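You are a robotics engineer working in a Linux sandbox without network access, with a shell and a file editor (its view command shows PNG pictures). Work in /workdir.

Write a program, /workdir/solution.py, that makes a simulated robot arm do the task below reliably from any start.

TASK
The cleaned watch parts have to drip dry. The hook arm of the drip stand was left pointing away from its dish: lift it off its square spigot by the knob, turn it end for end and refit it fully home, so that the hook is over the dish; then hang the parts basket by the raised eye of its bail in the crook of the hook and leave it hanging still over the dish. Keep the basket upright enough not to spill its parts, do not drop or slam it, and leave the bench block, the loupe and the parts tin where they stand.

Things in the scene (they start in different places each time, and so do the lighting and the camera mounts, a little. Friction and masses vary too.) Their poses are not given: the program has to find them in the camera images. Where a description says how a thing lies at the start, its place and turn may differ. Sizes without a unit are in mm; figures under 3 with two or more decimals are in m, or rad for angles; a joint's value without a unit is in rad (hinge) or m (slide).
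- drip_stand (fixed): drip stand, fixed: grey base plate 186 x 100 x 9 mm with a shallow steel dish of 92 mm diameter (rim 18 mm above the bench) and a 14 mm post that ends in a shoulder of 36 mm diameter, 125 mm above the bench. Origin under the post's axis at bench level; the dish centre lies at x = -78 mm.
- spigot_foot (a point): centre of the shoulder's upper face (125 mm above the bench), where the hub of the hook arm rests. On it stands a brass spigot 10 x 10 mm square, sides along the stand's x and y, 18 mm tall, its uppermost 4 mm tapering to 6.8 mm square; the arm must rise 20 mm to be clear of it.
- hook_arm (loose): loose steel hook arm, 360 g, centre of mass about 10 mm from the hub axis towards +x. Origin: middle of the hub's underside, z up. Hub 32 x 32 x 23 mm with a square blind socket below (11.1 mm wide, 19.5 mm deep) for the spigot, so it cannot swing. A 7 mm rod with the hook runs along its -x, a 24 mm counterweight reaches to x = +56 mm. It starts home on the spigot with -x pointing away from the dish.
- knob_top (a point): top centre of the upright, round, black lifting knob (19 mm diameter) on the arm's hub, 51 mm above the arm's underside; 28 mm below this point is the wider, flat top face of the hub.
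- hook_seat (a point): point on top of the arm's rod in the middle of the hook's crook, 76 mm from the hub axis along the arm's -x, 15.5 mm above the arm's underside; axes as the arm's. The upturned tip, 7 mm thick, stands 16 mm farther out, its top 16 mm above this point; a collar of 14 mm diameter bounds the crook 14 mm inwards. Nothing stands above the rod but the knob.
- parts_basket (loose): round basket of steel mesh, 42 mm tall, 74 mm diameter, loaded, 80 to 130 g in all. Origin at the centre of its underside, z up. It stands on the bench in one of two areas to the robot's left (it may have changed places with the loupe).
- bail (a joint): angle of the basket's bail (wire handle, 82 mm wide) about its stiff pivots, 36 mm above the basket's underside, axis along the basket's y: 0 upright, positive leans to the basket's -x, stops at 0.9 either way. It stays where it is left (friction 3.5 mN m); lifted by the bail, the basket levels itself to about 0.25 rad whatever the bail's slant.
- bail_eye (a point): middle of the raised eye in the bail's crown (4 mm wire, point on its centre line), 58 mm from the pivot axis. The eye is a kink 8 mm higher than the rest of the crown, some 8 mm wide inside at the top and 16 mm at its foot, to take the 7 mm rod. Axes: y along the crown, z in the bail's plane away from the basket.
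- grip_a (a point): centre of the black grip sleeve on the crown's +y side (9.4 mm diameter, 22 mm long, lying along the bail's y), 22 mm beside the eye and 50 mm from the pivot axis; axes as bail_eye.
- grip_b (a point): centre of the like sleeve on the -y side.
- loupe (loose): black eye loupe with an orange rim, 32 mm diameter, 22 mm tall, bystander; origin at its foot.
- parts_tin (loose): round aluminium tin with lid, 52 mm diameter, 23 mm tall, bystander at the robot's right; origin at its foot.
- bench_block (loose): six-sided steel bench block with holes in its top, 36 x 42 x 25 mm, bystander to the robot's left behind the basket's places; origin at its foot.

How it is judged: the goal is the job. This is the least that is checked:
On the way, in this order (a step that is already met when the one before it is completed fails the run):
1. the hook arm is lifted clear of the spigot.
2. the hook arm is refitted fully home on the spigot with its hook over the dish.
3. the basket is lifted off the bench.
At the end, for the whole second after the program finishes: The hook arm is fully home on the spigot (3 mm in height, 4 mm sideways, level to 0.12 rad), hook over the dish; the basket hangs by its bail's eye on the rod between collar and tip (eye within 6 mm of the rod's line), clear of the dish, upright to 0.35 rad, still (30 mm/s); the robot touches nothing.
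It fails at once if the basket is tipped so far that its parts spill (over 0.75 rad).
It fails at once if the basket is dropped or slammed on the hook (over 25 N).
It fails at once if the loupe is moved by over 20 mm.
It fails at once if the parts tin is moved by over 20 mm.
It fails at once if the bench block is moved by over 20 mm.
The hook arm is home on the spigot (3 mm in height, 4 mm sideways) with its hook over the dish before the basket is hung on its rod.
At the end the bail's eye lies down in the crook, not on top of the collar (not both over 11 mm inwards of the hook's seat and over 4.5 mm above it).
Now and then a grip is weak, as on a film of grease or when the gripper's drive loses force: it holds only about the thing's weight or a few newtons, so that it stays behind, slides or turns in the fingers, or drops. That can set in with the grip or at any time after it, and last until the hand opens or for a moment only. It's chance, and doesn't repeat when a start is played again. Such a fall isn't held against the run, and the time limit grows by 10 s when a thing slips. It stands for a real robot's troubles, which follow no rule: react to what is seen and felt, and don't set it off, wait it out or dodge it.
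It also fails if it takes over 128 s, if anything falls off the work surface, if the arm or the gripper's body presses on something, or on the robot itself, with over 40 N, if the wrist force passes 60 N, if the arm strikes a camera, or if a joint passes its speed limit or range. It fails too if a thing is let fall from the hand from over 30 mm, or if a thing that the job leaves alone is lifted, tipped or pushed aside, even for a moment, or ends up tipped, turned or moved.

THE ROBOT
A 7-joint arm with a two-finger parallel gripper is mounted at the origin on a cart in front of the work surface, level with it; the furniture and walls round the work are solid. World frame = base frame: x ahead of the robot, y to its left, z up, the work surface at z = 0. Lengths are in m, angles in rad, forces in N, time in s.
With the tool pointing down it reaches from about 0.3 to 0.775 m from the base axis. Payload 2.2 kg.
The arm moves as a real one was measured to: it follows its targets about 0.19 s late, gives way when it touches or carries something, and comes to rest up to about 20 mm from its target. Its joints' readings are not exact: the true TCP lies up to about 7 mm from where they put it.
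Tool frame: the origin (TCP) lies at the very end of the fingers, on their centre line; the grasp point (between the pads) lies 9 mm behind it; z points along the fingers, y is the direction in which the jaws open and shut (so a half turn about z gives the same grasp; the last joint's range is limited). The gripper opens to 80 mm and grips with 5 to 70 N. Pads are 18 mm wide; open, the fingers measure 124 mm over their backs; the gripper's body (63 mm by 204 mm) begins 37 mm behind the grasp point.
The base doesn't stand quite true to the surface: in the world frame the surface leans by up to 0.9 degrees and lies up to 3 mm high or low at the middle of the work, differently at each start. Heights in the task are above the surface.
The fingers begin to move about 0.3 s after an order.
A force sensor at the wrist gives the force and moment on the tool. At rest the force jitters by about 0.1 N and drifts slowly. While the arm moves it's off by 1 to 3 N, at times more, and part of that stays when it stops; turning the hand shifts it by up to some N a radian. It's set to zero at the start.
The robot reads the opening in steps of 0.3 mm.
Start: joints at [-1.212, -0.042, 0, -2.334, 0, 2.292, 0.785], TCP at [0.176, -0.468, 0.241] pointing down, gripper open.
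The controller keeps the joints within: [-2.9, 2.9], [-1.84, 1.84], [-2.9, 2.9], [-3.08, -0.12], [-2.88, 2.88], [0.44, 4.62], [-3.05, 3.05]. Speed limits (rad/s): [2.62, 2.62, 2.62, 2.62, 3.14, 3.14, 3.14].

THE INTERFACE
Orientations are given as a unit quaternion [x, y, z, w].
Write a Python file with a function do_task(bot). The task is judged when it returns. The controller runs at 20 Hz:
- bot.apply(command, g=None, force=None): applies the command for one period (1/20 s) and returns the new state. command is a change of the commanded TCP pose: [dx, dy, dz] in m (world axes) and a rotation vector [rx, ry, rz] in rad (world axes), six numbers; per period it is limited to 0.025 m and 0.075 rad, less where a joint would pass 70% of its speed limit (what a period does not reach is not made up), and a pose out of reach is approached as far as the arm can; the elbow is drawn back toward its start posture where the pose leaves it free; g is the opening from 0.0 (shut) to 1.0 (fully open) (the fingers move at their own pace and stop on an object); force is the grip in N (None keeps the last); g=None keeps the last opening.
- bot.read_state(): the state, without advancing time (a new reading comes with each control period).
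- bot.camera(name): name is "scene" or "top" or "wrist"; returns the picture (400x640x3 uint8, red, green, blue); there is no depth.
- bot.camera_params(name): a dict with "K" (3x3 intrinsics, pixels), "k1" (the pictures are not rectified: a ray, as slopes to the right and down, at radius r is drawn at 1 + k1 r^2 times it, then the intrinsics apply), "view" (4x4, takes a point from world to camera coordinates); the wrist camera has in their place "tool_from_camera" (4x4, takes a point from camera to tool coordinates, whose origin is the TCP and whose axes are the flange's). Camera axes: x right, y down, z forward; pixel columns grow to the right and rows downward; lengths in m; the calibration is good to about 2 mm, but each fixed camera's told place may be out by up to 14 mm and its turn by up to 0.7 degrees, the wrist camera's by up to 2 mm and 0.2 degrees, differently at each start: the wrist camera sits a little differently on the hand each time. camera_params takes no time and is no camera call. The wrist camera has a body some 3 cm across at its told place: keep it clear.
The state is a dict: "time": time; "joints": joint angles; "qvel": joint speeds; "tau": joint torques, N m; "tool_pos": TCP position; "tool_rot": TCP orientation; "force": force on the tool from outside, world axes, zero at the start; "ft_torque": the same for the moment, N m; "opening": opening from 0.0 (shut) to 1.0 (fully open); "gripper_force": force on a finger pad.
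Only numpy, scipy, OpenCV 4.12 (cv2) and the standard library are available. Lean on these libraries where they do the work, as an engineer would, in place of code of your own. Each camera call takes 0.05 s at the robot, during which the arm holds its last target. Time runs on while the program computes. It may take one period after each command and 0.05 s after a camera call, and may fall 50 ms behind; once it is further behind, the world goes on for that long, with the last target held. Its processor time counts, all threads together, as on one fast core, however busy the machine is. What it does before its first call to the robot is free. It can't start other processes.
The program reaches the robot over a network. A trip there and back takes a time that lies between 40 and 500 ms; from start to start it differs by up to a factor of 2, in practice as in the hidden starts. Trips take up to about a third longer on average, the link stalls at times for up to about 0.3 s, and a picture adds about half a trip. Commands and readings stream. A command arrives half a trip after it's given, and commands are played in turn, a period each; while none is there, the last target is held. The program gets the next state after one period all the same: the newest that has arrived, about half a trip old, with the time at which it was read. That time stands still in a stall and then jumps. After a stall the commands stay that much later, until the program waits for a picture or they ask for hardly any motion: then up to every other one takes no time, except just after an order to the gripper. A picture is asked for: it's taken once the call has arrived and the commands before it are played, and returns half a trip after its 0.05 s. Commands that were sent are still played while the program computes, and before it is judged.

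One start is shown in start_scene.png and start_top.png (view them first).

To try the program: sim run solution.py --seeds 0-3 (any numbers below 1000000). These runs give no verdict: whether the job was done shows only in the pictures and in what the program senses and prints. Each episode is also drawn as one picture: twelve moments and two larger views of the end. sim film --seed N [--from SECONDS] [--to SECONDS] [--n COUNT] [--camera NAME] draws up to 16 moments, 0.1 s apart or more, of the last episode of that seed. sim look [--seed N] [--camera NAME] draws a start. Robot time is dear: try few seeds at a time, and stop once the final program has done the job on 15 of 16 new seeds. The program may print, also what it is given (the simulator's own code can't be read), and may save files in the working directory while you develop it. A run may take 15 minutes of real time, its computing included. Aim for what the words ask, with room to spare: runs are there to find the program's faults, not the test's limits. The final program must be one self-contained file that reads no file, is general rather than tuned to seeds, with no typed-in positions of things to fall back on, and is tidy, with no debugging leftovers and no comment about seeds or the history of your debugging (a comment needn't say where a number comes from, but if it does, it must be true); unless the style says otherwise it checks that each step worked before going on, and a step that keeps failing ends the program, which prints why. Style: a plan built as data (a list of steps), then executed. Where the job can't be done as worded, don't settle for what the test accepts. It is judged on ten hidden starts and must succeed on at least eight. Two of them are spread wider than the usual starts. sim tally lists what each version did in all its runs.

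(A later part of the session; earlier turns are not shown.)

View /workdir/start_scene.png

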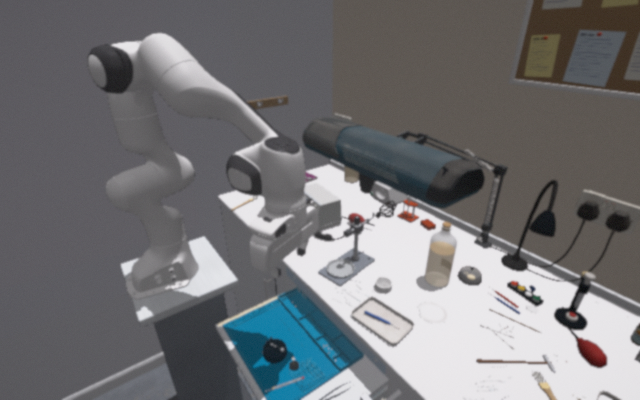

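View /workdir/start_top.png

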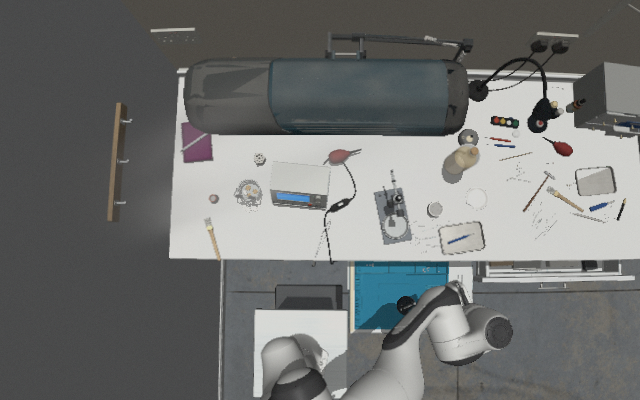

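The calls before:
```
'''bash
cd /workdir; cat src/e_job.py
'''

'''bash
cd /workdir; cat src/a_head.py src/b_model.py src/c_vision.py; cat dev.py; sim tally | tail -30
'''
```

```text
# ---------------------------------------------------------------- the job

TIME_LIMIT = 128
SEEN = 0.55                     # least support for a fit to be believed
GRIP = 60                       # N
KNOB_GAP, SLEEVE_GAP = 50 * MM, 32 * MM
KNOB_HOLD = 30 * MM             # height of the finger tips above the hook arm's underside
ARM_SAG, BASKET_SAG = 6 * MM, 2 * MM
ARM_LIFT = 26 * MM
SOCKET_PLAY = [0.4 * MM, 0.4 * MM, 0.02]
CARRY_HEIGHT = 58 * MM          # of the basket's underside: above the bystanders, yet no long fall
FRONT_STRIP = 0.41              # x of the open strip of bench in front of the instrument
HANG_LEAN = 0.19                # of the fingers towards the post, so that the gripper's body clears the knob
THREAD_HEIGHT = 31 * MM         # of the eye above its seat while it passes over the hook's tip
STAND_OFF = 48 * MM             # of the eye from its seat before that
HOVER_HEIGHT = 14 * MM          # of the eye above its seat while it is centred
ARM_BOXES = MM * np.array([[(-97, -7, 5), (56, 7, 32)], [(-18, -18, -125), (18, 18, 52)]])


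def spread(shift_mm, tilt, turn):
    return [shift_mm * MM] * 3 + [tilt, tilt, turn]


def best(fits):
    """The first fit that is plainly right, or else the one with most support."""
    tried = []
    for found in fits:
        if found.support.min() > 0.85:
            return found
        tried.append(found)
    return max(tried, key=lambda found: found.support.sum())


def viewpoint(target, yaw, height):
    """Tool pose `height` above a point for looking at it, drawn in until it is clear of the furniture."""
    T = pointing_down(target + height * Z, yaw)
    while clearance(T, FURNITURE) < 40 * MM:
        T = max((pose(-10 * MM * axis) @ T for axis in (X, Y, -Z)), key=lambda T: clearance(T, FURNITURE))
    return T


def lifting(tool, rise):
    """Tool poses that lift the basket: straight up past the bystanders, then also back from the lamp."""
    back = np.clip(tool[0, 3] - 0.56, 0, 35 * MM)
    return [raised(tool, 0.6 * rise), pose(-back * X) @ raised(tool, rise)]


def sleeve_hold(side, lean, skew=0.0):
    """Tool pose on the bail's +y or -y sleeve: camera towards -y, fingers leaning to +x and skewed to +y."""
    return (pose((SLEEVE + 0.5 * MM * Y) * [1, side, 1], -lean * Y) @ pose(rotvec=skew * X)
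            @ pointing_down(-8.5 * MM * Z, -np.pi / 2))


HANG_HOLD = sleeve_hold(1, HANG_LEAN)       # has the eye between the fingers and the camera


def slant_of(basket, bail):
    lean = basket[:3, :3].T @ bail[:3, 2]
    return np.arctan2(lean[0], lean[2])


class Job:
    """The steps, and the latest measured poses of the things."""

    def __init__(self, bot):
        self.robot = Robot(bot)
        self.stand = self.arm = self.basket = self.bail = None
        self.held = None                # pose of the held thing in the tool frame
        self.stand_places, self.basket_places = [], []
        self.basket_view_yaw = np.pi / 2
        self.bench_z = None             # height of the bench between stand and basket
        self.ready_to_hang = False      # the bail is upright and gripped as HANG_HOLD
        self.in_the_open = False        # the basket stands where there is room to swing its bail

    # ---- measuring

    def home(self, quarters=0):
        """Pose of the hook arm when home, turned by some quarter turns from over the dish."""
        return self.stand @ pose(SHOULDER_HEIGHT * Z, quarters * np.pi / 2 * Z)

    def arm_turn(self):
        return yaw_of(inv(self.stand) @ self.arm)

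    def arm_rise(self):
        return (inv(self.home()) @ self.arm)[2, 3]

    def nearest_home(self):
        return self.home(round(self.arm_turn() / (np.pi / 2)))

    def hung(self, out=0.0, up=0.0, droop=0.0):
        """Pose of the bail with its eye in the crook, or out from there along the rod and up."""
        eye = transform(self.arm, HOOK_SEAT + [-out, 0, 2 * MM + up])
        return pose(eye, yaw_of(self.arm) * Z) @ pose(rotvec=droop * X) @ pose(-BAIL_EYE)

    def eye_error(self):
        """How far the eye is from its place in the crook: along the rod, across it, and in height."""
        return abs(transform(inv(self.arm) @ self.bail, BAIL_EYE) - HOOK_SEAT - 2 * MM * Z)

    def droop(self):
        """Angle by which the basket has turned in the fingers under its own weight."""
        return np.arcsin(self.held[0, 2])

    def tool_for(self, T):
        """The tool pose that puts the held thing at T."""
        return T @ inv(self.held)

    def measure_arm(self, in_hand=False):
        """Measure stand and hook arm in one picture; if the arm is not where expected, search all round."""
        view = self.robot.look()
        stand = search(view, STAND, [self.stand], lattice((7, 7, 0), 1))
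        moved = stand @ inv(self.stand)

        def fit_from(arm):
            return fit(view, [STAND, HOOK_ARM], lambda v: [displaced(stand, v[:6]), displaced(arm, v[6:])],
                       spread(4, 0.01, 0.02) + spread(5, 0.05, 0.1))

        found = fit_from(view.tool @ self.held if in_hand else moved @ self.arm)
        if found.support[1] < 0.75:
            turned = [moved @ raised(self.home(quarters), 14 * MM) for quarters in np.arange(0, 4, 1 / 16)]
            rough = search(view, HOOK_ARM, turned, lattice((4, 4, 14), 2))
            tipped = [rough @ pose(rotvec=(a, b, 0)) for a in (0, -0.12, 0.12) for b in (0, 0.06, 0.12)]
            found = best([found] + [fit_from(search(view, HOOK_ARM, [T], lattice((4, 4, 4), 2))) for T in tipped])
        if found.support.min() < SEEN:
            raise StepFailed("the hook arm is not to be seen on or over the spigot")
        self.stand, self.arm = found.poses
        self.held = inv(view.tool) @ self.arm

    def measure_standing_basket(self, near, expected=()):
        """Measure the basket near a place. Its two sides are alike: -y is taken to face the camera."""
        view = self.robot.look()

        def fit_from(basket, slant):
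            def place(v):
                return [displaced(basket, v[:6]), bail_pose(displaced(basket, v[:6]), slant + v[6])]
            return fit(view, [BASKET, BAIL], place, spread(6, 0.02, 0.2) + [0.2])

        found = best(fit_from(*guess) for guess in [*expected, *basket_guesses(view, near)])
        if found.support.min() < SEEN or found.support.mean() < 0.68:
            return False
        flipped = found.poses[0][:3, 1] @ view.tool[:3, 0] > 0
        self.basket, self.bail = (T @ pose(rotvec=flipped * np.pi * Z) for T in found.poses)
        return True

    def measure_lifted_basket(self, in_hand=True, at_hook=False):
        """Measure the basket in the hand or on the hook; at the hook, the arm too in the same picture."""
        view = self.robot.look()
        expected = view.tool @ self.held if in_hand else self.bail
        hinge = SLEEVE if in_hand else BAIL_EYE

        def about_hinge(bail, change):
            return displaced(bail @ pose(hinge), change) @ pose(-hinge)

        def fit_bail(rough):
            return fit(view, [BAIL], lambda v: [about_hinge(rough, v)], spread(3, 0.1, 0.05))

        found = fit_bail(expected)
        if found.support[0] < 0.78:
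            offsets = lattice((3, 3, 8), 1.5) if in_hand else lattice((14, 14, 10), 2)
            drooped = [about_hinge(expected, np.r_[0, 0, 0, a * expected[:3, 0]]) for a in np.arange(-0.24, 0.41, 0.08)]
            found = best([found] + [fit_bail(search(view, BAIL, [T], offsets)) for T in drooped])
        bail = found.poses[0]
        swung = [bail @ inv(bail_pose(np.eye(4), slant)) for slant in np.arange(-0.36, 0.37, 0.04)]
        slant = slant_of(search(view, BASKET, swung, lattice((1, 1, 0), 1)), bail)
        arm = search(view, HOOK_ARM, [self.home() @ pose(rotvec=self.arm_turn() * Z)], lattice((10, 12, 0), 1))

        def place(v):
            moved = about_hinge(bail, v[:6])
            poses = [moved @ inv(bail_pose(np.eye(4), slant + v[6])), moved]
            if at_hook:
                moved = displaced(arm, v[7:13])
                poses += [moved, moved @ pose((*v[13:15], -SHOULDER_HEIGHT), (v[15] - self.arm_turn()) * Z)]
            return poses

        found = fit(view, [BASKET, BAIL] + [HOOK_ARM, STAND] * at_hook, place,
                    spread(1, 0.02, 0.02) + [0.03] + (spread(4, 0.01, 0.02) + SOCKET_PLAY) * at_hook)
        if found.support[1:].min() < SEEN:
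            return False
        self.basket, self.bail = found.poses[:2]
        self.held = inv(view.tool) @ self.bail
        if at_hook:
            self.arm, self.stand = found.poses[2:]
        return True

    def grip_weak(self):
        return max(reading["gripper_force"] for reading in self.robot.readings) < 0.4 * GRIP

    # ---- the hook arm

    def survey(self):
        top = self.robot.look("top")
        self.stand_places = stand_candidates(top)
        self.basket_places = [place for place in basket_candidates(top) if place[1] > 0]
        if not self.basket_places:
            raise StepFailed("nothing like the basket shows to the robot's left")

    def find_stand(self):
        robot = self.robot
        robot.order_gap(KNOB_GAP)
        arm_on_stand = pose(SHOULDER_HEIGHT * Z, np.pi * Z)
        for rough in self.stand_places:
            middle = transform(rough, SHOULDER_HEIGHT * Z - 30 * MM * X)
            robot.move([viewpoint(middle, yaw_of(rough) - np.pi / 2, 0.125)], TRAVEL)
            view = robot.look()
            turned = [rough @ arm_on_stand @ pose(rotvec=turn * Z) for turn in np.linspace(-0.2, 0.2, 11)]
            stand = search(view, HOOK_ARM, turned, lattice((44, 44, 0), 2)) @ inv(arm_on_stand)
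            found = fit(view, [STAND, HOOK_ARM], lambda v: [displaced(stand, v), displaced(stand, v) @ arm_on_stand],
                        spread(8, 0.02, 0.1))
            if found.support.min() > SEEN:
                self.stand, self.arm = found.poses
                return
        raise StepFailed("the drip stand was not found")

    def grip_knob(self):
        """Grip with the jaws along the arm, where they best resist its overhanging weight."""
        robot = self.robot
        grips = [self.arm @ pointing_down(KNOB_HOLD * Z, side * np.pi / 2) for side in (1, -1)]
        grip = min((T for T in grips if T[0, 0] > -0.75), key=lambda T: abs(wrist_angle(T) - wrist_angle(robot.goal)))
        hold = inv(self.arm) @ grip
        robot.move([raised(grip, KNOB_HEIGHT - KNOB_HOLD + 18 * MM)], TRAVEL)
        robot.settle(3 * MM)
        self.measure_arm()
        robot.place(self.arm @ hold)
        robot.work_fingers(0, GRIP)
        robot.relax()
        self.held = inv(hold)
        if abs(robot.gap - 19 * MM) > 3 * MM or self.grip_weak():
            self.release_knob()
            raise StepFailed("the fingers did not close firmly on the knob")

    def knob_gone(self):
        return self.robot.gap < 12 * MM

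    def lift_arm(self):
        robot = self.robot
        robot.sag = ARM_SAG
        rise = 0.0
        for _ in range(2):
            robot.move([robot.goal @ pose((rise - ARM_LIFT) * Z)], FINE, self.knob_gone, learn=False)
            robot.settle(1.5 * MM, patience=0.6)
            self.measure_arm(in_hand=True)
            rise = self.arm_rise()
            if self.held[2, 3] > KNOB_HOLD + 4 * MM or self.grip_weak():
                break
            if rise > 22.5 * MM:
                return
        self.seat_arm(measured=True)
        self.release_knob()
        raise StepFailed("the grip on the knob did not hold", resume="grip the knob")

    def turn_arm(self):
        """Turn the arm just above the spigot; the next step's first picture shows how it went."""
        self.robot.move([self.tool_for(self.home() @ pose((ARM_LIFT - MM) * Z))], CARRY, self.knob_gone)
        self.robot.settle(1.5 * MM, patience=1.2)

    def seat_arm(self, measured=False):
        """Centre the socket over the spigot by eye, lower the arm, and repeat until it is home."""
        robot = self.robot
        pressed = False
        for attempt in range(10):
            if attempt or not measured:
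                self.measure_arm(in_hand=True)
            home = self.nearest_home()
            error = difference(inv(home) @ self.arm, np.eye(4))
            if error[2] < (2 if pressed else 1) * MM or self.knob_gone():
                return
            centred = abs(error[:2]).max() < min(1 + 0.2 * attempt, 1.5) * MM and norm(error[3:]) < 0.05
            pressed = centred or error[2] < 13 * MM
            if pressed:
                hanging = robot.mean("force")[2]
                robot.move([self.tool_for(home @ pose(-(ARM_SAG + 2 * MM) * Z))], CREEP,
                           until=lambda: robot.mean("force")[2] - hanging > 7, learn=False)
            else:
                hover = np.clip(error[2] - MM, 19.5 * MM, 22 * MM)
                robot.place(self.tool_for(home @ pose((*0.15 * error[:2], hover))), tolerance=0.6 * MM)
        raise StepFailed("the hook arm does not go down on the spigot")

    def release_knob(self):
        robot = self.robot
        robot.sag = 0.0
        robot.relax()
        robot.work_fingers(KNOB_GAP)
        robot.move([at_height(robot.goal, self.arm[2, 3] + KNOB_HEIGHT + 25 * MM)], CARRY)

    def check_arm(self):
        self.measure_arm()
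        error = difference(self.arm, self.home())
        if norm(error[:2]) > 3.5 * MM or error[2] > 2.5 * MM or norm(error[3:]) > 0.2:
            raise StepFailed("the hook arm is not home with its hook over the dish", resume="grip the knob")

    # ---- handling the basket

    def basket_gone(self):
        return self.robot.gap < 3 * MM

    def follow(self, bail):
        """Note that the bail is now at this pose, and the basket with it."""
        self.basket, self.bail = bail @ inv(self.bail) @ self.basket, bail

    def carry(self, tool_poses, pace, learn=True):
        """Move with the basket in the hand, and notice if it leaves the fingers."""
        if self.robot.move(tool_poses, pace, self.basket_gone, learn):
            self.lose_basket("the basket slipped out of the fingers")
        self.follow(self.robot.goal @ self.held)

    def lose_basket(self, why):
        """The basket is not in the fingers: go back to looking for it, on the hook or on the bench."""
        robot = self.robot
        self.follow(robot.tool @ self.held)
        robot.sag = 0.0
        if norm(self.eye_error()[:2]) < 25 * MM and self.bail[2, 3] > self.hung()[2, 3] - 15 * MM:
            self.follow(self.hung())
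            raise StepFailed(why, resume="release the basket")
        self.basket_places = [np.r_[self.bail[:2, 3], self.bench_z]]
        self.basket_view_yaw = yaw_of(robot.tool)
        robot.work_fingers(SLEEVE_GAP)
        raise StepFailed(why, resume="find the basket")

    def close_on_sleeve(self, hold):
        robot = self.robot
        if norm(difference(self.bail @ hold, robot.tool)[:3]) > 2 * MM:
            robot.place(self.bail @ hold, tolerance=1.5 * MM)
        robot.work_fingers(0, GRIP)
        self.held = inv(hold)
        if abs(robot.gap - 9 * MM) > 2.5 * MM:
            self.lose_basket("the fingers did not close on the sleeve")
        if self.grip_weak():
            robot.work_fingers(SLEEVE_GAP)
            raise StepFailed("the fingers did not close firmly on the sleeve")
        self.ready_to_hang = hold is HANG_HOLD and abs(slant_of(self.basket, self.bail)) < 0.15

    def see_basket_standing(self):
        if not self.measure_standing_basket(self.basket[:3, 3], [(self.basket, slant_of(self.basket, self.bail))]):
            self.basket_places, self.basket_view_yaw = [self.basket[:3, 3]], yaw_of(self.robot.tool)
            raise StepFailed("the basket was lost from sight", resume="find the basket")

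    def see_basket_in_hand(self, at_hook=False):
        seen = not self.basket_gone() and self.measure_lifted_basket(at_hook=at_hook)
        if self.basket_gone():
            self.lose_basket("the basket slipped out of the fingers")
        if not seen:
            raise StepFailed("the basket is not seen in the fingers")

    def choose_hold(self):
        """The hold that keeps clear of furniture and stand and, beyond that, is most nearly upright.

        Fingers that point far outwards would straighten the wrist into its singularity.
        """
        slant = slant_of(self.basket, self.bail)

        def cost(hold):
            tool = self.bail @ hold
            room = min(min(clearance(T, FURNITURE), clearance(T, ARM_BOXES, self.arm))
                       for T in (tool, *lifting(tool, CARRY_HEIGHT), bail_pose(self.open_place(), 0) @ hold))
            outwards = tool[:2, 2] @ unit(tool[:2, 3]) - np.interp(norm(tool[:2, 3]), [0.42, 0.66], [0.08, 0.4])
            effort = 0 if hold is HANG_HOLD and abs(slant) < 0.12 else 0.1 + np.pi - tilt_of(tool)
            return effort + 0.02 * (hold[1, 3] < 0) + 100 * max(20 * MM - room, 0) + 20 * max(outwards, 0)

        return min([HANG_HOLD] + [sleeve_hold(side, slant - tilt, skew) for side in (1, -1)
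                                  for tilt in (-0.2, -0.1, 0, 0.1, 0.2, 0.3, 0.4) if abs(slant - tilt) < 0.75
                                  for skew in (0, 0.2, -0.15)], key=cost)

    def way_to_front(self):
        """Tool poses that take the lifted basket past the instrument to the front strip."""
        tool = self.robot.goal
        x, y, z = self.bail[:3, 3]
        if y < 0.1:
            return []
        beside = x > FRONT_STRIP + 0.05
        return [pose(beside * max(0.2 - y, 0) * Y) @ tool,
                pointing_down((FRONT_STRIP, np.clip(y, 0.22 * beside, 0.26), tool[2, 3]), yaw_of(tool))]

    # ---- the basket

    def find_basket(self):
        robot = self.robot
        robot.order_gap(SLEEVE_GAP)
        for near in self.basket_places:
            above = viewpoint(near, self.basket_view_yaw, 0.2)
            if robot.goal[2, 3] < 0.12:
                robot.move([robot.goal @ pose(-50 * MM * Z), above], CARRY)
            else:
                robot.move([above], TRAVEL)
            if self.measure_standing_basket(near):
                if self.bench_z is None:
                    self.bench_z = (self.basket[2, 3] + self.stand[2, 3]) / 2
                return
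        self.basket_places = basket_candidates(robot.look("top"))[:1]
        raise StepFailed("the basket was not found standing on the bench")

    def grip_sleeve(self):
        robot = self.robot
        hold = self.choose_hold()
        robot.move([self.bail @ hold @ pose(-35 * MM * Z)], CARRY._replace(turn_rate=0.7))
        robot.settle(3 * MM)
        self.see_basket_standing()
        self.close_on_sleeve(hold)
        away = difference(self.basket, self.open_place())
        self.in_the_open = norm(away[:2]) < 30 * MM and abs(away[5]) < 0.4

    def open_place(self):
        """Pose of the basket straight before the robot, turned so that the hand lies along the strip."""
        return pose((FRONT_STRIP, 0, self.bench_z), np.pi / 2 * Z)

    def must_regrip(self):
        return not self.ready_to_hang

    def must_move_out(self):
        return not (self.ready_to_hang or self.in_the_open)

    def lift(self):
        self.robot.sag = BASKET_SAG
        self.in_the_open = False
        rise = self.bench_z + CARRY_HEIGHT - self.basket[2, 3]
        if rise > 15 * MM:
            self.carry(lifting(self.robot.goal, rise), SLOW)

    def move_out(self):
        """Carry the basket to where there is room to swing the bail, and stand it there."""
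        robot = self.robot
        self.lift()
        skew = max(self.held[2, 1], 0)
        tool = self.open_place() @ pose(rotvec=skew * X) @ pointing_down((0, 0, 0), -np.pi / 2)
        tool[:3, 3] += transform(self.open_place(), PIVOT_HEIGHT * Z) - (tool @ self.held)[:3, 3]
        self.carry([*self.way_to_front(), raised(tool, CARRY_HEIGHT), raised(tool, 25 * MM)], CARRY)
        robot.sag = 0.0
        self.carry([raised(tool, -2 * MM)], FINE._replace(speed=0.035), learn=False)
        self.basket = self.open_place()
        self.in_the_open = True

    def raise_bail(self):
        """Swing the bail upright about its pivots while the bench holds the basket level."""
        slants = np.linspace(slant_of(self.basket, self.bail), 0, 5)[1:]
        if abs(slants[0]) > 0.05:
            self.carry([self.tool_for(raised(bail_pose(self.basket, slant), -MM)) for slant in slants], SLOW)
            self.basket = raised(self.bail, MM - PIVOT_HEIGHT)

    def regrip(self):
        robot = self.robot
        robot.work_fingers(SLEEVE_GAP)
        robot.place(self.bail @ HANG_HOLD, tolerance=2 * MM)
        self.see_basket_standing()
        self.close_on_sleeve(HANG_HOLD)
        if not self.ready_to_hang:
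            raise StepFailed("the bail is not upright", resume="raise the bail")

    def lift_basket(self):
        self.lift()
        self.ready_to_hang = (self.measure_lifted_basket() and not self.grip_weak() and abs(self.droop()) < 0.12
                              and transform(self.held, SLEEVE)[2] < -4 * MM)
        if not self.ready_to_hang:
            raise StepFailed("the basket is not held well", resume="stand the basket in the open")

    def bring_basket(self):
        """Carry the basket along the front strip, turning it to face the hook."""
        before_hook = self.hung(STAND_OFF, THREAD_HEIGHT)
        x, y, z = before_hook[:3, 3]
        nearly_turned = pose((min(FRONT_STRIP, x + 0.02), y + 0.11, z), (yaw_of(self.arm) + 0.45) * Z)
        corner = pose((min(FRONT_STRIP + 0.02 - x, 0), 0.02, 0)) @ before_hook
        path = [nearly_turned] * int(self.bail[1, 3] > y + 0.1) + [corner, before_hook]
        self.carry(self.way_to_front() + [self.tool_for(T) for T in path], CARRY)

    def thread_bail(self):
        """Look at eye and hook together, then pass the bail over the hook's tip."""
        self.robot.settle(3 * MM, patience=0.5)
        self.see_basket_in_hand(at_hook=True)
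        path = (STAND_OFF - 10 * MM, THREAD_HEIGHT), (0, THREAD_HEIGHT), (0, HOVER_HEIGHT)
        self.carry([self.tool_for(self.hung(out, up, self.droop())) for out, up in path], FINE)

    def lower_basket(self):
        """Centre the eye over the rod and lower it, until it is seen lying on the rod."""
        for attempt in range(8):
            self.robot.settle(1.2 * MM, patience=0.5)
            self.see_basket_in_hand(at_hook=True)
            along, across, up = self.eye_error()
            if along < 7 * MM and across < 2.5 * MM and up < 1.5 * MM and tilt_of(self.bail) < 0.12:
                return
            if along < 5 * MM and across < min(2.2 + 0.3 * attempt, 3) * MM:
                path = self.hung(0, 7 * MM, self.droop()), self.hung(0, -1.5 * MM)
                self.carry([self.tool_for(T) for T in path], CREEP, learn=False)
            else:
                self.carry([self.tool_for(self.hung(0, HOVER_HEIGHT, self.droop()))], FINE)
        raise StepFailed("the eye could not be laid on the rod")

    def release_basket(self):
        self.robot.sag = 0.0
        self.robot.work_fingers(SLEEVE_GAP)
        self.robot.move([self.hung() @ HANG_HOLD @ pose(-45 * MM * Z)], FINE)

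    def check_basket(self):
        """The basket must hang in the crook, upright, and in the same place in picture after picture."""
        places, misses = [], 0
        while len(places) < 3 or norm(np.ptp(places[-3:], axis=0)) > 1.2 * MM:
            if TIME_LIMIT - 4 < self.robot.state["time"] and places:
                raise JobFailed("time ran out before the basket was seen hanging still")
            if self.measure_lifted_basket(in_hand=False, at_hook=True):
                places.append((inv(self.arm) @ self.bail)[:2, 3])
            else:
                misses += 1
            if misses == 4 and not places:
                self.basket_places = [transform(self.stand, HOOK_SEAT * [1, 1, 0] + 10 * MM * Z)]
                self.basket_view_yaw = yaw_of(self.robot.tool)
                raise StepFailed("the basket is not on the hook", resume="find the basket")
        along, across, up = self.eye_error()
        if along > 12 * MM or across > 4.5 * MM or up > 3.5 * MM:
            self.robot.place(self.bail @ HANG_HOLD @ pose(-25 * MM * Z), tolerance=2 * MM)
            self.close_on_sleeve(HANG_HOLD)
            self.carry([raised(self.robot.goal, 10 * MM)], FINE)
            raise StepFailed("the basket hung beside its eye or outside the crook", resume="lower the basket")
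        if tilt_of(self.basket) > 0.3:
            raise StepFailed("the basket hangs tilted")


Step = namedtuple("Step", "name action needed", defaults=[lambda job: True])

PLAN = [Step("survey the bench", Job.survey),
        Step("find the stand", Job.find_stand),
        Step("grip the knob", Job.grip_knob),
        Step("lift the arm off the spigot", Job.lift_arm),
        Step("turn the arm", Job.turn_arm),
        Step("seat the arm", Job.seat_arm),
        Step("release the knob", Job.release_knob),
        Step("check the arm", Job.check_arm),
        Step("find the basket", Job.find_basket),
        Step("grip a sleeve", Job.grip_sleeve),
        Step("stand the basket in the open", Job.move_out, needed=Job.must_move_out),
        Step("raise the bail", Job.raise_bail, needed=Job.must_regrip),
        Step("regrip for hanging", Job.regrip, needed=Job.must_regrip),
        Step("lift the basket", Job.lift_basket),
        Step("bring the basket to the hook", Job.bring_basket),
        Step("thread the bail", Job.thread_bail),
        Step("lower the basket", Job.lower_basket),
        Step("release the basket", Job.release_basket),
        Step("check the basket", Job.check_basket)]
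TRIES = 4


def do_task(bot):
    job = Job(bot)
    names = [step.name for step in PLAN]
    failures = dict.fromkeys(names, 0)
    index = 0
    while index < len(PLAN):
        step = PLAN[index]
        try:
            if step.needed(job):
                step.action(job)
            index += 1
        except JobFailed as failure:
            print(f"Giving up at '{step.name}': {failure}.")
            return
        except StepFailed as failure:
            failures[step.name] += 1
            print(f"{job.robot.state['time']:.1f} s, {step.name}: {failure}")
            if failures[step.name] == TRIES:
                print(f"Giving up: '{step.name}' failed {TRIES} times.")
                return
            index = names.index(failure.resume or step.name)
    print("Done: the hook arm is turned and the basket hangs over the dish.")
```

```text
"""Turn the drip stand's hook arm end for end, then hang the parts basket on it.

The top camera gives rough places. Solid models fitted to the edges in wrist pictures
give exact poses, of things on the bench and of things in the hand alike. The job is
the list PLAN at the end of the file. Lengths are in m unless multiplied by MM.
"""
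from collections import deque, namedtuple

import cv2
import numpy as np
from scipy.ndimage import maximum_filter
from scipy.spatial.transform import Rotation

cv2.setNumThreads(1)

MM = 1e-3
X, Y, Z = np.eye(3)


class StepFailed(Exception):
    """A step's check failed; `resume` names the step to go back to (default: the same)."""

    def __init__(self, why, resume=None):
        super().__init__(why)
        self.resume = resume


class JobFailed(Exception):
    """Something that trying again cannot mend."""


# ---------------------------------------------------------------- poses (4x4 matrices)

def pose(xyz=(0, 0, 0), rotvec=(0, 0, 0)):
    T = np.eye(4)
    T[:3, :3] = cv2.Rodrigues(np.array(rotvec, float))[0]
    T[:3, 3] = xyz
    return T


inv = np.linalg.inv
norm = np.linalg.norm


def transform(T, points):
    return points @ T[:3, :3].T + T[:3, 3]


def displaced(T, change):
    """T shifted and turned about its own origin by six numbers in world axes."""
    moved = pose(rotvec=change[3:]) @ T
    moved[:3, 3] = T[:3, 3] + change[:3]
    return moved


def difference(A, B):
    """The change that displaces B to A."""
    return np.r_[A[:3, 3] - B[:3, 3], Rotation.from_matrix(A[:3, :3] @ B[:3, :3].T).as_rotvec()]


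def raised(T, height):
    return pose(height * Z) @ T


def at_height(T, z):
    return raised(T, z - T[2, 3])


def pointing_down(xyz, yaw):
    return pose(xyz, yaw * Z) @ pose(rotvec=np.pi * X)


def yaw_of(T):
    return np.arctan2(T[1, 0], T[0, 0])


def tilt_of(T):
    return np.arccos(np.clip(T[2, 2], -1, 1))


def wrap(angle):
    return (angle + np.pi) % (2 * np.pi) - np.pi


def unit(v):
    return v / np.maximum(norm(v, axis=-1, keepdims=True), 1e-12)


# ---------------------------------------------------------------- solid models

# An edge is an array of rows: point, tangent, and whether the solid is black. The tangents
# of a black solid all run the same way round its silhouette, which tells the dark side.

def edge(points, tangents, black=False):
    return np.c_[points, np.broadcast_to(tangents, points.shape), np.full(len(points), black)]


def points_along(a, b, spacing):
    n = max(2, int(norm(b - a) / spacing))
    return a + np.outer((np.arange(n) + 0.5) / n, b - a)


def circle_crossings(points, rays, radius):
    """How far along each ray it enters and leaves a circle about the z axis (equal if it misses)."""
    a, b = (rays[:, :2] ** 2).sum(1), (points[:, :2] * rays[:, :2]).sum(1)
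    root = np.sqrt(np.maximum(b * b - a * ((points[:, :2] ** 2).sum(1) - radius ** 2), 0))
    return np.array([-b - root, -b + root]) / a


class Cylinder:
    """Cylinder from a to b (mm); `rims` lists the ends (0, 1) that show as edges."""

    def __init__(self, a, b, diameter, rims=(), spacing=2.5, black=False):
        self.a, self.b = np.array(a) * MM, np.array(b) * MM
        self.radius, self.rims, self.black = diameter * MM / 2, rims, black
        self.axis, self.length = unit(self.b - self.a), norm(self.b - self.a)
        self.u = unit(np.cross(self.axis, np.eye(3)[np.argmin(abs(self.axis))]))
        self.v = np.cross(self.axis, self.u)
        self.centre_line = points_along(self.a, self.b, spacing * MM)
        t = np.linspace(0, 2 * np.pi, int(np.pi * diameter / spacing), endpoint=False)[:, None]
        self.spokes = np.cos(t) * self.u + np.sin(t) * self.v
        self.around = np.cross(self.axis, self.spokes)

    def edges(self, eye):
        edges = []
        for end in self.rims:
            points = (self.a, self.b)[end] + self.radius * self.spokes
            facing = np.sign((eye - points[0]) @ self.axis)
            on_silhouette = (facing == 2 * end - 1) != (((eye - points) * self.spokes).sum(1) > 0)
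            edges.append(edge(points, -facing * self.around, self.black)[on_silhouette | (not self.black)])
        eu, ev = (eye - self.a) @ self.u, (eye - self.a) @ self.v
        if np.hypot(eu, ev) > 1.5 * self.radius:
            for side in (1, -1):
                t = np.arctan2(ev, eu) + side * np.arccos(self.radius / np.hypot(eu, ev))
                edges.append(edge(self.centre_line + self.radius * (np.cos(t) * self.u + np.sin(t) * self.v),
                                  -side * self.axis, self.black))
        return edges

    def hides(self, points, eye):
        basis = np.array([self.u, self.v, self.axis]).T
        p, d = (points - self.a) @ basis, (eye - points) @ basis + 1e-12
        sides = circle_crossings(p, d, self.radius - SKIN)
        ends = (np.array([[SKIN], [self.length - SKIN]]) - p[:, 2]) / d[:, 2]
        return np.minimum(sides[1], ends.max(0)) > np.maximum(sides[0], ends.min(0)).clip(0)


class Box:
    """Box between two corners (mm)."""

    def __init__(self, low, high, spacing=2.5, top_only=False):
        self.low, self.high = np.array(low) * MM, np.array(high) * MM
        corners = [np.where([i & 1, i & 2, i & 4], self.high, self.low) for i in range(8)]
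        self.lines = [edge(points_along(corners[i], corners[i | bit], spacing * MM), axis)
                      for i in range(4 * top_only, 8) for bit, axis in ((1, X), (2, Y), (4, Z)) if not i & bit]

    def edges(self, eye):
        return self.lines

    def hides(self, points, eye):
        t = (np.array([self.low + SKIN, self.high - SKIN])[:, None] - points) / (eye - points + 1e-12)
        return t.max(0).min(1) > np.maximum(t.min(0).max(1), 0)


class Ring:
    """Level circle (mm) that hides nothing."""

    def __init__(self, centre, diameter, spacing=4):
        disc = Cylinder(centre, centre + Z, diameter, spacing=spacing)
        self.rims = [edge(disc.a + disc.radius * disc.spokes, disc.around)]

    def edges(self, eye):
        return self.rims

    def hides(self, points, eye):
        return False


class Wall:
    """Thin upright round wall about the z axis (mm) that hides what is behind it and shows no edges."""

    def __init__(self, diameter, height):
        self.radius, self.height = diameter * MM / 2, height * MM

    def edges(self, eye):
        return []

    def hides(self, points, eye):
        rays = eye - points
        crossings = circle_crossings(points, rays, self.radius)
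        z = points[:, 2] + crossings * rays[:, 2]
        return (crossings[1] > crossings[0]) & ((crossings > 0) & (z > 0) & (z < self.height)).any(0)


def wire(corners, diameter):
    return [Cylinder(a, b, diameter) for a, b in zip(corners, corners[1:])]


def outline(model, eye):
    """All edges of a model, seen from `eye` (model coordinates)."""
    return np.vstack([rows for solid in model for rows in solid.edges(eye)])


SKIN = 0.1 * MM
SHOULDER_HEIGHT = 125 * MM
KNOB_HEIGHT = 51 * MM
HOOK_SEAT = np.array([-76, 0, 15.5]) * MM
PIVOT_HEIGHT = 36 * MM
BAIL_EYE = np.array([0, 0, 58]) * MM
SLEEVE = np.array([0, 22, 50]) * MM

PLATE = Box((-136, -50, 0), (50, 50, 8.5), 5, top_only=True)
STAND = [PLATE,
         Ring((-78, 0, 18), 91.8, 6),                                       # dish
         Cylinder((0, 0, 9), (0, 0, 14), 30, (0, 1), 4),                    # foot
         Cylinder((0, 0, 20), (0, 0, 118), 14, spacing=5),                  # post
         Cylinder((0, 0, 120), (0, 0, 125), 36, (0, 1), 1.5),               # shoulder
         Box((-5, -5, 125), (5, 5, 139), 1.5)]                              # spigot
HOOK_ARM = [Box((-16, -16, 0), (16, 16, 23)),                               # hub
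            Ring((0, 0, 24.2), 28.6, 3),                                    # washer
            Cylinder((0, 0, 23), (0, 0, 48.3), 19.6, (1,), 1.5, True),      # knob
            Ring((0, 0, 51.8), 8, 1),                                       # screw head
            Cylinder((16, 0, 12), (35, 0, 12), 7),
            Cylinder((35, 0, 12), (56, 0, 12), 23.6, (0, 1)),               # counterweight
            Cylinder((-21, 0, 12), (-83, 0, 12), 7),                        # rod
            Cylinder((-62, 0, 12), (-56.7, 0, 12), 13.4, (0, 1)),           # collar
            Cylinder((-93, 0, 19), (-93, 0, 28), 7)]                        # tip
RIM = [Ring((0, 0, 42), 76.5), Ring((0, 0, 42), 70.5)]
BASKET = RIM + [Wall(73, 41), Cylinder((0, 0, 0), (0, 0, 3.7), 70.5, (1,))]
BAIL = ([Cylinder((0, 11.5 * s, 50), (0, 32.5 * s, 50), 9.4, (0, 1), 1.5, True) for s in (1, -1)]
        + [Cylinder((0, 41 * s, 4), (0, 41 * s, 43), 4) for s in (1, -1)]
        + [Cylinder((0, 34 * s, 50.2), (0, 39 * s, 46.8), 4, spacing=1.5) for s in (1, -1)]
        + wire([(0, -10.2, 50), (0, -5.7, 58), (0, 5.7, 58), (0, 10.2, 50)], 4))


def bail_pose(basket, slant):
    """Pose of the bail (origin on the pivot axis), leaning by `slant` to the basket's +x."""
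    return basket @ pose(PIVOT_HEIGHT * Z, slant * Y)


# ---------------------------------------------------------------- pictures

class View:
    """A picture with its camera; for the wrist camera also the tool's pose at the time."""

    def __init__(self, image, params, tool=None, opening=0.0):
        self.rgb, self.K, self.k1, self.tool = image, np.array(params["K"]), params["k1"], tool
        self.camera = inv(params["view"]) if tool is None else tool @ params["tool_from_camera"]
        self.from_world = inv(self.camera)
        self.log = cv2.GaussianBlur(np.log(image.astype(np.float32) + 25), (0, 0), 0.7)
        self.usable = np.zeros(image.shape[:2], np.uint8)
        self.usable[4:-4, 4:-4] = 1
        if tool is not None:
            self.mask_fingers(opening)

    def mask_fingers(self, opening):
        for side in (1, -1):
            corners = np.array([(x, side * (40 * opening + y), z)
                                for z, back, half in ((0, 15, 9.5), (-18, 22, 10), (-40, 32, 13))
                                for y in (-1, back) for x in (half, -half)]) * MM
            hull = cv2.convexHull(self.project(transform(self.tool, corners)).astype(np.int32))
            cv2.fillConvexPoly(self.usable, hull, 0)

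    def project(self, points):
        p = transform(self.from_world, points)
        slopes = np.clip(p[..., :2] / np.maximum(p[..., 2:], 1e-3), -1.3, 1.3)
        slopes = slopes * (1 + self.k1 * (slopes ** 2).sum(-1, keepdims=True))
        return slopes @ self.K[:2, :2].T + self.K[:2, 2]


def sample(image, pixels):
    """Values of an image at a two-dimensional array of pixel positions."""
    return cv2.remap(image, pixels.astype(np.float32), None, cv2.INTER_LINEAR, borderMode=cv2.BORDER_REPLICATE)


def level_grid(low, high, z, cell):
    """World points on a level grid; x grows along the columns and y down the rows."""
    x, y = np.meshgrid(np.arange(low[0], high[0], cell), np.arange(low[1], high[1], cell))
    return np.dstack([x, y, np.full_like(x, z)])


def peaks(score, apart, count):
    found = np.argwhere(score == maximum_filter(score, apart))
    return [tuple(at) for at in found[np.argsort(-score[tuple(found.T)])[:count]]]


def edge_directions(view):
    """Per pixel the doubled angle of the gradient as a vector, near unit length on a clear edge."""
    grey = view.log.mean(2)
    gx, gy = cv2.Sobel(grey, -1, 1, 0, scale=1 / 8), cv2.Sobel(grey, -1, 0, 1, scale=1 / 8)
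    weight = view.usable / (gx * gx + gy * gy + 0.02 ** 2)
    return np.dstack([(gx * gx - gy * gy) * weight, 2 * gx * gy * weight])


def edge_scores(view, directions, points, tangents):
    """How well each row of world edge points follows the edges in the picture (1 at best)."""
    pixels = view.project(points)
    t = unit(view.project(points + tangents * MM) - pixels)
    seen = sample(directions, pixels)
    return (seen[..., 0] * (t[..., 1] ** 2 - t[..., 0] ** 2) - 2 * seen[..., 1] * t[..., 0] * t[..., 1]).mean(-1)


def visible_outline(view, models, poses):
    """For each model the edge rows (model coordinates) that nothing hides."""
    eye = view.camera[:3, 3]
    eyes = [transform(inv(T), eye) for T in poses]
    result = []
    for model, T, own_eye in zip(models, poses, eyes):
        rows = outline(model, own_eye)
        world = transform(T, rows[:, :3])
        hidden = sample(view.usable, view.project(world)[None])[0] == 0
        for other, other_T, other_eye in zip(models, poses, eyes):
            local = transform(inv(other_T), world)
            for solid in other:
                hidden |= solid.hides(local, other_eye)
        result.append(rows[~hidden])
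    return result


def search(view, model, guesses, offsets, count=120):
    """The best match among the poses `guesses`, each moved by each of the world `offsets`."""
    directions = edge_directions(view)
    best = -np.inf, guesses[0]
    for T in guesses:
        rows = visible_outline(view, [model], [T])[0]
        if len(rows) < 20:
            continue
        rows = rows[np.linspace(0, len(rows) - 1, count).astype(int)]
        scores = edge_scores(view, directions, transform(T, rows[:, :3]) + offsets[:, None],
                             rows[:, 3:6] @ T[:3, :3].T)
        if scores.max() > best[0]:
            best = scores.max(), pose(offsets[scores.argmax()]) @ T
    return best[1]


def lattice(reach, step):
    """Offsets on a cubic lattice out to +-reach (mm) along each axis."""
    axes = [np.arange(-(r // step), r // step + 1) * step * MM for r in reach]
    return np.stack(np.meshgrid(*axes), -1).reshape(-1, 3)


def nearest_edges(view, pixels, normals, black, reach):
    """Distance along each normal to the likeliest edge, and whether there is one."""
    steps = np.arange(-reach - 1, reach + 1.1, 0.5)
    line = pixels[:, None] + steps[:, None] * normals[:, None]
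    along = normals[:, None, ::-1] * [1.2, -1.2]
    profile = (sample(view.log, line - along) + sample(view.log, line) + sample(view.log, line + along)) / 3
    change = profile[:, 2:] - profile[:, :-2]
    slope = np.where(black[:, None], change.mean(2) / 2.5, norm(change, axis=2) / np.sqrt(3))
    before, here, after, steps = slope[:, :-2], slope[:, 1:-1], slope[:, 2:], steps[2:-2]
    merit = np.minimum(here, 0.2) * ((here >= before) & (here > after) & (here > 0.02))
    merit = merit / (1 + (2 * steps / reach) ** 2)
    at = np.arange(len(pixels)), merit.argmax(1)
    curve = np.maximum(2 * here[at] - before[at] - after[at], 1e-6)
    return steps[at[1]] + np.clip(0.25 * (after[at] - before[at]) / curve, -0.5, 0.5), merit[at] > 0


Fit = namedtuple("Fit", "poses support")


def fit(view, models, place, spread, reaches=(12, 8, 6, 4, 3, 2, 2)):
    """Fit models to the edges in a picture by robust Gauss-Newton steps, matching edges anew each time.

    place(values) gives the models' poses; the values start at 0 and are expected within `spread`.
    A model's support is the share of its visible outline that lies on an edge.
    """
    spread = np.array(spread)
    scaled, identity = np.zeros(len(spread)), np.eye(len(spread))

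    def pixels_at(scaled, along=0.0):
        return view.project(np.vstack([transform(T, rows[:, :3] + along * rows[:, 3:6])
                                       for T, rows in zip(place(scaled * spread), parts)]))

    support = np.zeros(len(models))
    for reach in reaches:
        parts = visible_outline(view, models, place(scaled * spread))
        counts = [len(rows) for rows in parts]
        if not sum(counts):
            break
        pixels = pixels_at(scaled)
        normals = unit(pixels_at(scaled, 0.1 * MM) - pixels)[:, ::-1] * [1, -1]
        misses, found = nearest_edges(view, pixels, normals, np.vstack(parts)[:, 6] > 0, reach)
        jacobian = np.array([((pixels_at(scaled + 1e-3 * e) - pixels) * normals).sum(1) / 1e-3 for e in identity])
        weighted = jacobian * 0.3 * found / (1 + (3 * misses / reach) ** 2)
        scaled = scaled + np.linalg.solve(identity + weighted @ jacobian.T, weighted @ misses - scaled)
        hits = np.split(found & (abs(misses) < 1.2), np.cumsum(counts)[:-1])
        support = np.array([h.sum() / max(len(h), 30) for h in hits])
    return Fit(place(scaled * spread), support)


# ---------------------------------------------------------------- finding things from afar

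REACH_LOW, REACH_HIGH = (0.28, -0.62), (0.78, 0.55)


def stand_candidates(top):
    """Likely poses of the stand: a grey plate on the light bench with the black knob over one end."""
    cell, margin = 4 * MM, 41
    wide = level_grid(np.subtract(REACH_LOW, margin * cell), np.add(REACH_HIGH, margin * cell), 9 * MM, cell)
    grid = wide[margin:-margin, margin:-margin]
    grey = top.rgb.astype(np.float32).max(2)
    plan = cv2.blur(np.log(sample(grey, top.project(wide)) + 25), (2, 2))
    bench = np.percentile(sample(grey, top.project(grid)), 70)
    black = np.clip(1 - sample(cv2.blur(grey, (7, 7)), top.project(grid + 150 * MM * Z)) / bench, 0, 1)

    def brightness(points, yaw):
        """Mean brightness at points of the plate, for every place of the stand on the grid."""
        cells = np.rint(transform(pose(rotvec=yaw * Z), points)[:, :2] / cell).astype(int) + margin
        return sum(plan[r:r + grid.shape[0], c:c + grid.shape[1]] for c, r in cells) / len(cells)

    sides = [(rows[::3, :3], 6 * MM * unit((rows[:, :3].mean(0) - (PLATE.low + PLATE.high) / 2) * [1, 1, 0]))
             for rows in PLATE.lines]
    yaws = np.arange(-np.pi, np.pi, np.pi / 36)
    scores = []
    for yaw in yaws:
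        outside, inside = (np.array([brightness(side + way * out, yaw) for side, out in sides]) for way in (1, -1))
        on_bench = np.minimum(np.exp(outside.mean(0)) / (bench + 25), 0.8) ** 2
        scores.append(np.clip(outside - inside, 0, 0.4).prod(0) ** 0.5 * (0.3 + black) * on_bench)
    scores = np.array(scores) * (norm(grid, axis=2) < 0.76)
    return [pose(grid[r, c] * [1, 1, 0], yaws[scores[:, r, c].argmax()] * Z)
            for r, c in peaks(scores.max(0), 15, 3) if scores[:, r, c].max() > 0.4 * scores.max()]


def basket_candidates(view):
    """Likely places of the basket: a round patch of fine texture with brass parts in it."""
    cell = 3 * MM
    grid = level_grid(REACH_LOW, REACH_HIGH, 20 * MM, cell)
    pixels = view.project(grid)
    plan = sample(view.rgb.astype(np.float32), pixels)
    plan /= np.percentile(plan, 70, axis=(0, 1))
    grey = plan.mean(2)
    rough = np.clip(cv2.morphologyEx(grey, cv2.MORPH_GRADIENT, np.ones((3, 3))) / 0.2, 0, 1)
    brass = np.clip((plan[..., :2].min(2) - plan[..., 2]) / (grey + 0.1) / 0.15 - 0.3, 0, 1)

    def mean_within(image, radius):
        disc = cv2.getStructuringElement(cv2.MORPH_ELLIPSE, (2 * int(radius / cell) + 1,) * 2)
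        return cv2.filter2D(image * sample(view.usable, pixels), -1, disc / disc.sum())

    score = mean_within(rough * (grey < 0.9), 36 * MM) * (0.3 + np.minimum(mean_within(brass, 27 * MM) / 0.1, 1))
    return [grid[at] * [1, 1, 0] for at in peaks(score, 25, 3)]


def basket_guesses(view, near):
    """Rough (pose, slant) pairs for a basket near a place, best first: its round rim, then its black sleeves."""
    grid = np.array([level_grid(near - 45 * MM, near + 45 * MM, near[2] + dz, 1.5 * MM) for dz in (-4 * MM, 0, 4 * MM, 8 * MM)])
    directions, rim = edge_directions(view), outline(RIM, Z)[::2]
    rims = edge_scores(view, directions, grid.reshape(-1, 1, 3) + rim[:, :3], rim[:, 3:6]).reshape(grid.shape[:3])
    yaws, slants = (a.ravel() for a in np.meshgrid(np.arange(0, np.pi, 0.04), np.arange(-0.95, 0.96, 0.04)))
    turns = Rotation.from_euler("ZY", np.c_[yaws, slants]).as_matrix()
    spine = np.array([(0, side * y, 50) for side in (1, -1) for y in (13, 17, 22, 27, 31)]) * MM
    grey = view.log.max(2)
    guesses = []
    for at in peaks(rims, 3, 12):
        pixels = view.project(spine @ turns.transpose(0, 2, 1) + grid[at] + PIVOT_HEIGHT * Z)
        beside = (pixels[:, 2] - pixels[:, 7])[:, None, ::-1] * [0.2, -0.2]
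        contrast = np.minimum(sample(grey, pixels + beside), sample(grey, pixels - beside)) - sample(grey, pixels)
        merit = np.minimum(contrast, 0.7).mean(1) - 0.5 * sample(grey, pixels).mean(1)
        i = merit.argmax()
        basket = pose(grid[at], yaws[i] * Z)
        bail = bail_pose(basket, slants[i])
        rows = outline(BAIL, transform(inv(bail), view.camera[:3, 3]))
        wires = edge_scores(view, directions, transform(bail, rows[None, :, :3]), rows[:, 3:6] @ bail[:3, :3].T)[0]
        guesses.append((0.5 * merit[i] + rims[at] + wires, basket, slants[i]))
    return [guess[1:] for guess in sorted(guesses, key=lambda guess: -guess[0])[:5]]


import pickle,glob,time,sys
exec(open('solution.py').read())
np.set_printoptions(precision=2,suppress=True,linewidth=220)
def tool(s): return pose(s['tool_pos'],Rotation.from_quat(s['tool_rot']).as_rotvec())
def log(k): return pickle.load(open(f'd/r_{k}.pkl','rb'))
def draw(v,models,poses,size=(800,500),full=False):
    px=np.vstack([v.project(transform(T,p[:,:3])) for T,p in zip(poses,visible_outline(v,models,poses))])
    lo,hi=(px.min(0)-12,px.max(0)+12) if len(px) and not full else (np.zeros(2),np.array([640,400.]))
    k=min(np.array(size)/(hi-lo))
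    im=(255*(v.rgb[...,::-1]/255.)**.7).astype(np.uint8);im[v.usable==0,0]=140
    im=cv2.warpAffine(im,np.array([[k,0,-k*lo[0]],[0,k,-k*lo[1]]]),size,flags=cv2.INTER_CUBIC)
    for u in (px-lo)*k: cv2.circle(im,tuple(np.round(u).astype(int)),1,(0,0,255),-1)
    return im
def sheet(I,n=2,f='m.png'):
    I=I+[I[0]*0]*(-len(I)%n);cv2.imwrite(f,np.vstack([np.hstack(I[i:i+n]) for i in range(0,len(I),n)]))
def show(k,ns,full=False):
    L=log(k);I=[]
    for n in ns:
        f=max((f for f in L['fits'] if f[0]==n),key=lambda f:f[3].sum());I.append(draw(View(*L['views'][n]),[globals()[m] for m in f[1]],f[2],full=full))
    return I
def ticks(k,a,b,st=4):
    for g,tr,s in [t for t in log(k)['ticks'] if a<t[2]['time']<b][::st]:
        print('%.2f'%s['time'],(g[:3,3]*1e3).round(),'err',(difference(tool(s),g)*1e3).round(1),'trim',(tr*1e3).round(),'q',s['joints'],'F',s['force'].round(1),'%.1f %.0f'%(s['opening']*80,s['gripper_force']))
version 1, p0.py: 1 runs, on seeds 1; peak wrist force 0 N, highest fall 0 mm, largest shift of a thing to be left alone 0 mm
version 2, p1.py: 1 runs, on seeds 1; peak wrist force 1 N, highest fall 0 mm, largest shift of a thing to be left alone 0 mm
version 3, p2.py: 1 runs, on seeds 2; peak wrist force 1 N, highest fall 0 mm, largest shift of a thing to be left alone 0 mm
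version 4, dbg.py: 1 runs, on seeds 1; peak wrist force 8 N, highest fall 0 mm, largest shift of a thing to be left alone 0 mm
version 5, dbg.py: 2 runs, on seeds 1-2; peak wrist force 8 N, highest fall 0 mm, largest shift of a thing to be left alone 0 mm
version 6, dbg.py: 2 runs, on seeds 1-2; peak wrist force 7 N, highest fall 0 mm, largest shift of a thing to be left alone 0 mm
version 7, dbg.py: 4 runs, on seeds 2-5; peak wrist force 6 N, highest fall 2 mm, largest shift of a thing to be left alone 0 mm
version 8, dbg.py: 4 runs, on seeds 2-5; peak wrist force 7 N, highest fall 0 mm, largest shift of a thing to be left alone 0 mm
version 9, dbg.py: 5 runs, on seeds 2,12,20,48,51; peak wrist force 41 N, highest fall 0 mm, largest shift of a thing to be left alone 0 mm
version 10, dbg.py: 4 runs, on seeds 29,38,48,51; peak wrist force 0 N, highest fall 0 mm, largest shift of a thing to be left alone 0 mm
version 11, dbg.py: 4 runs, on seeds 29,38,48,51; peak wrist force 8 N, highest fall 0 mm, largest shift of a thing to be left alone 0 mm
The program as it stands hasn't run.
```

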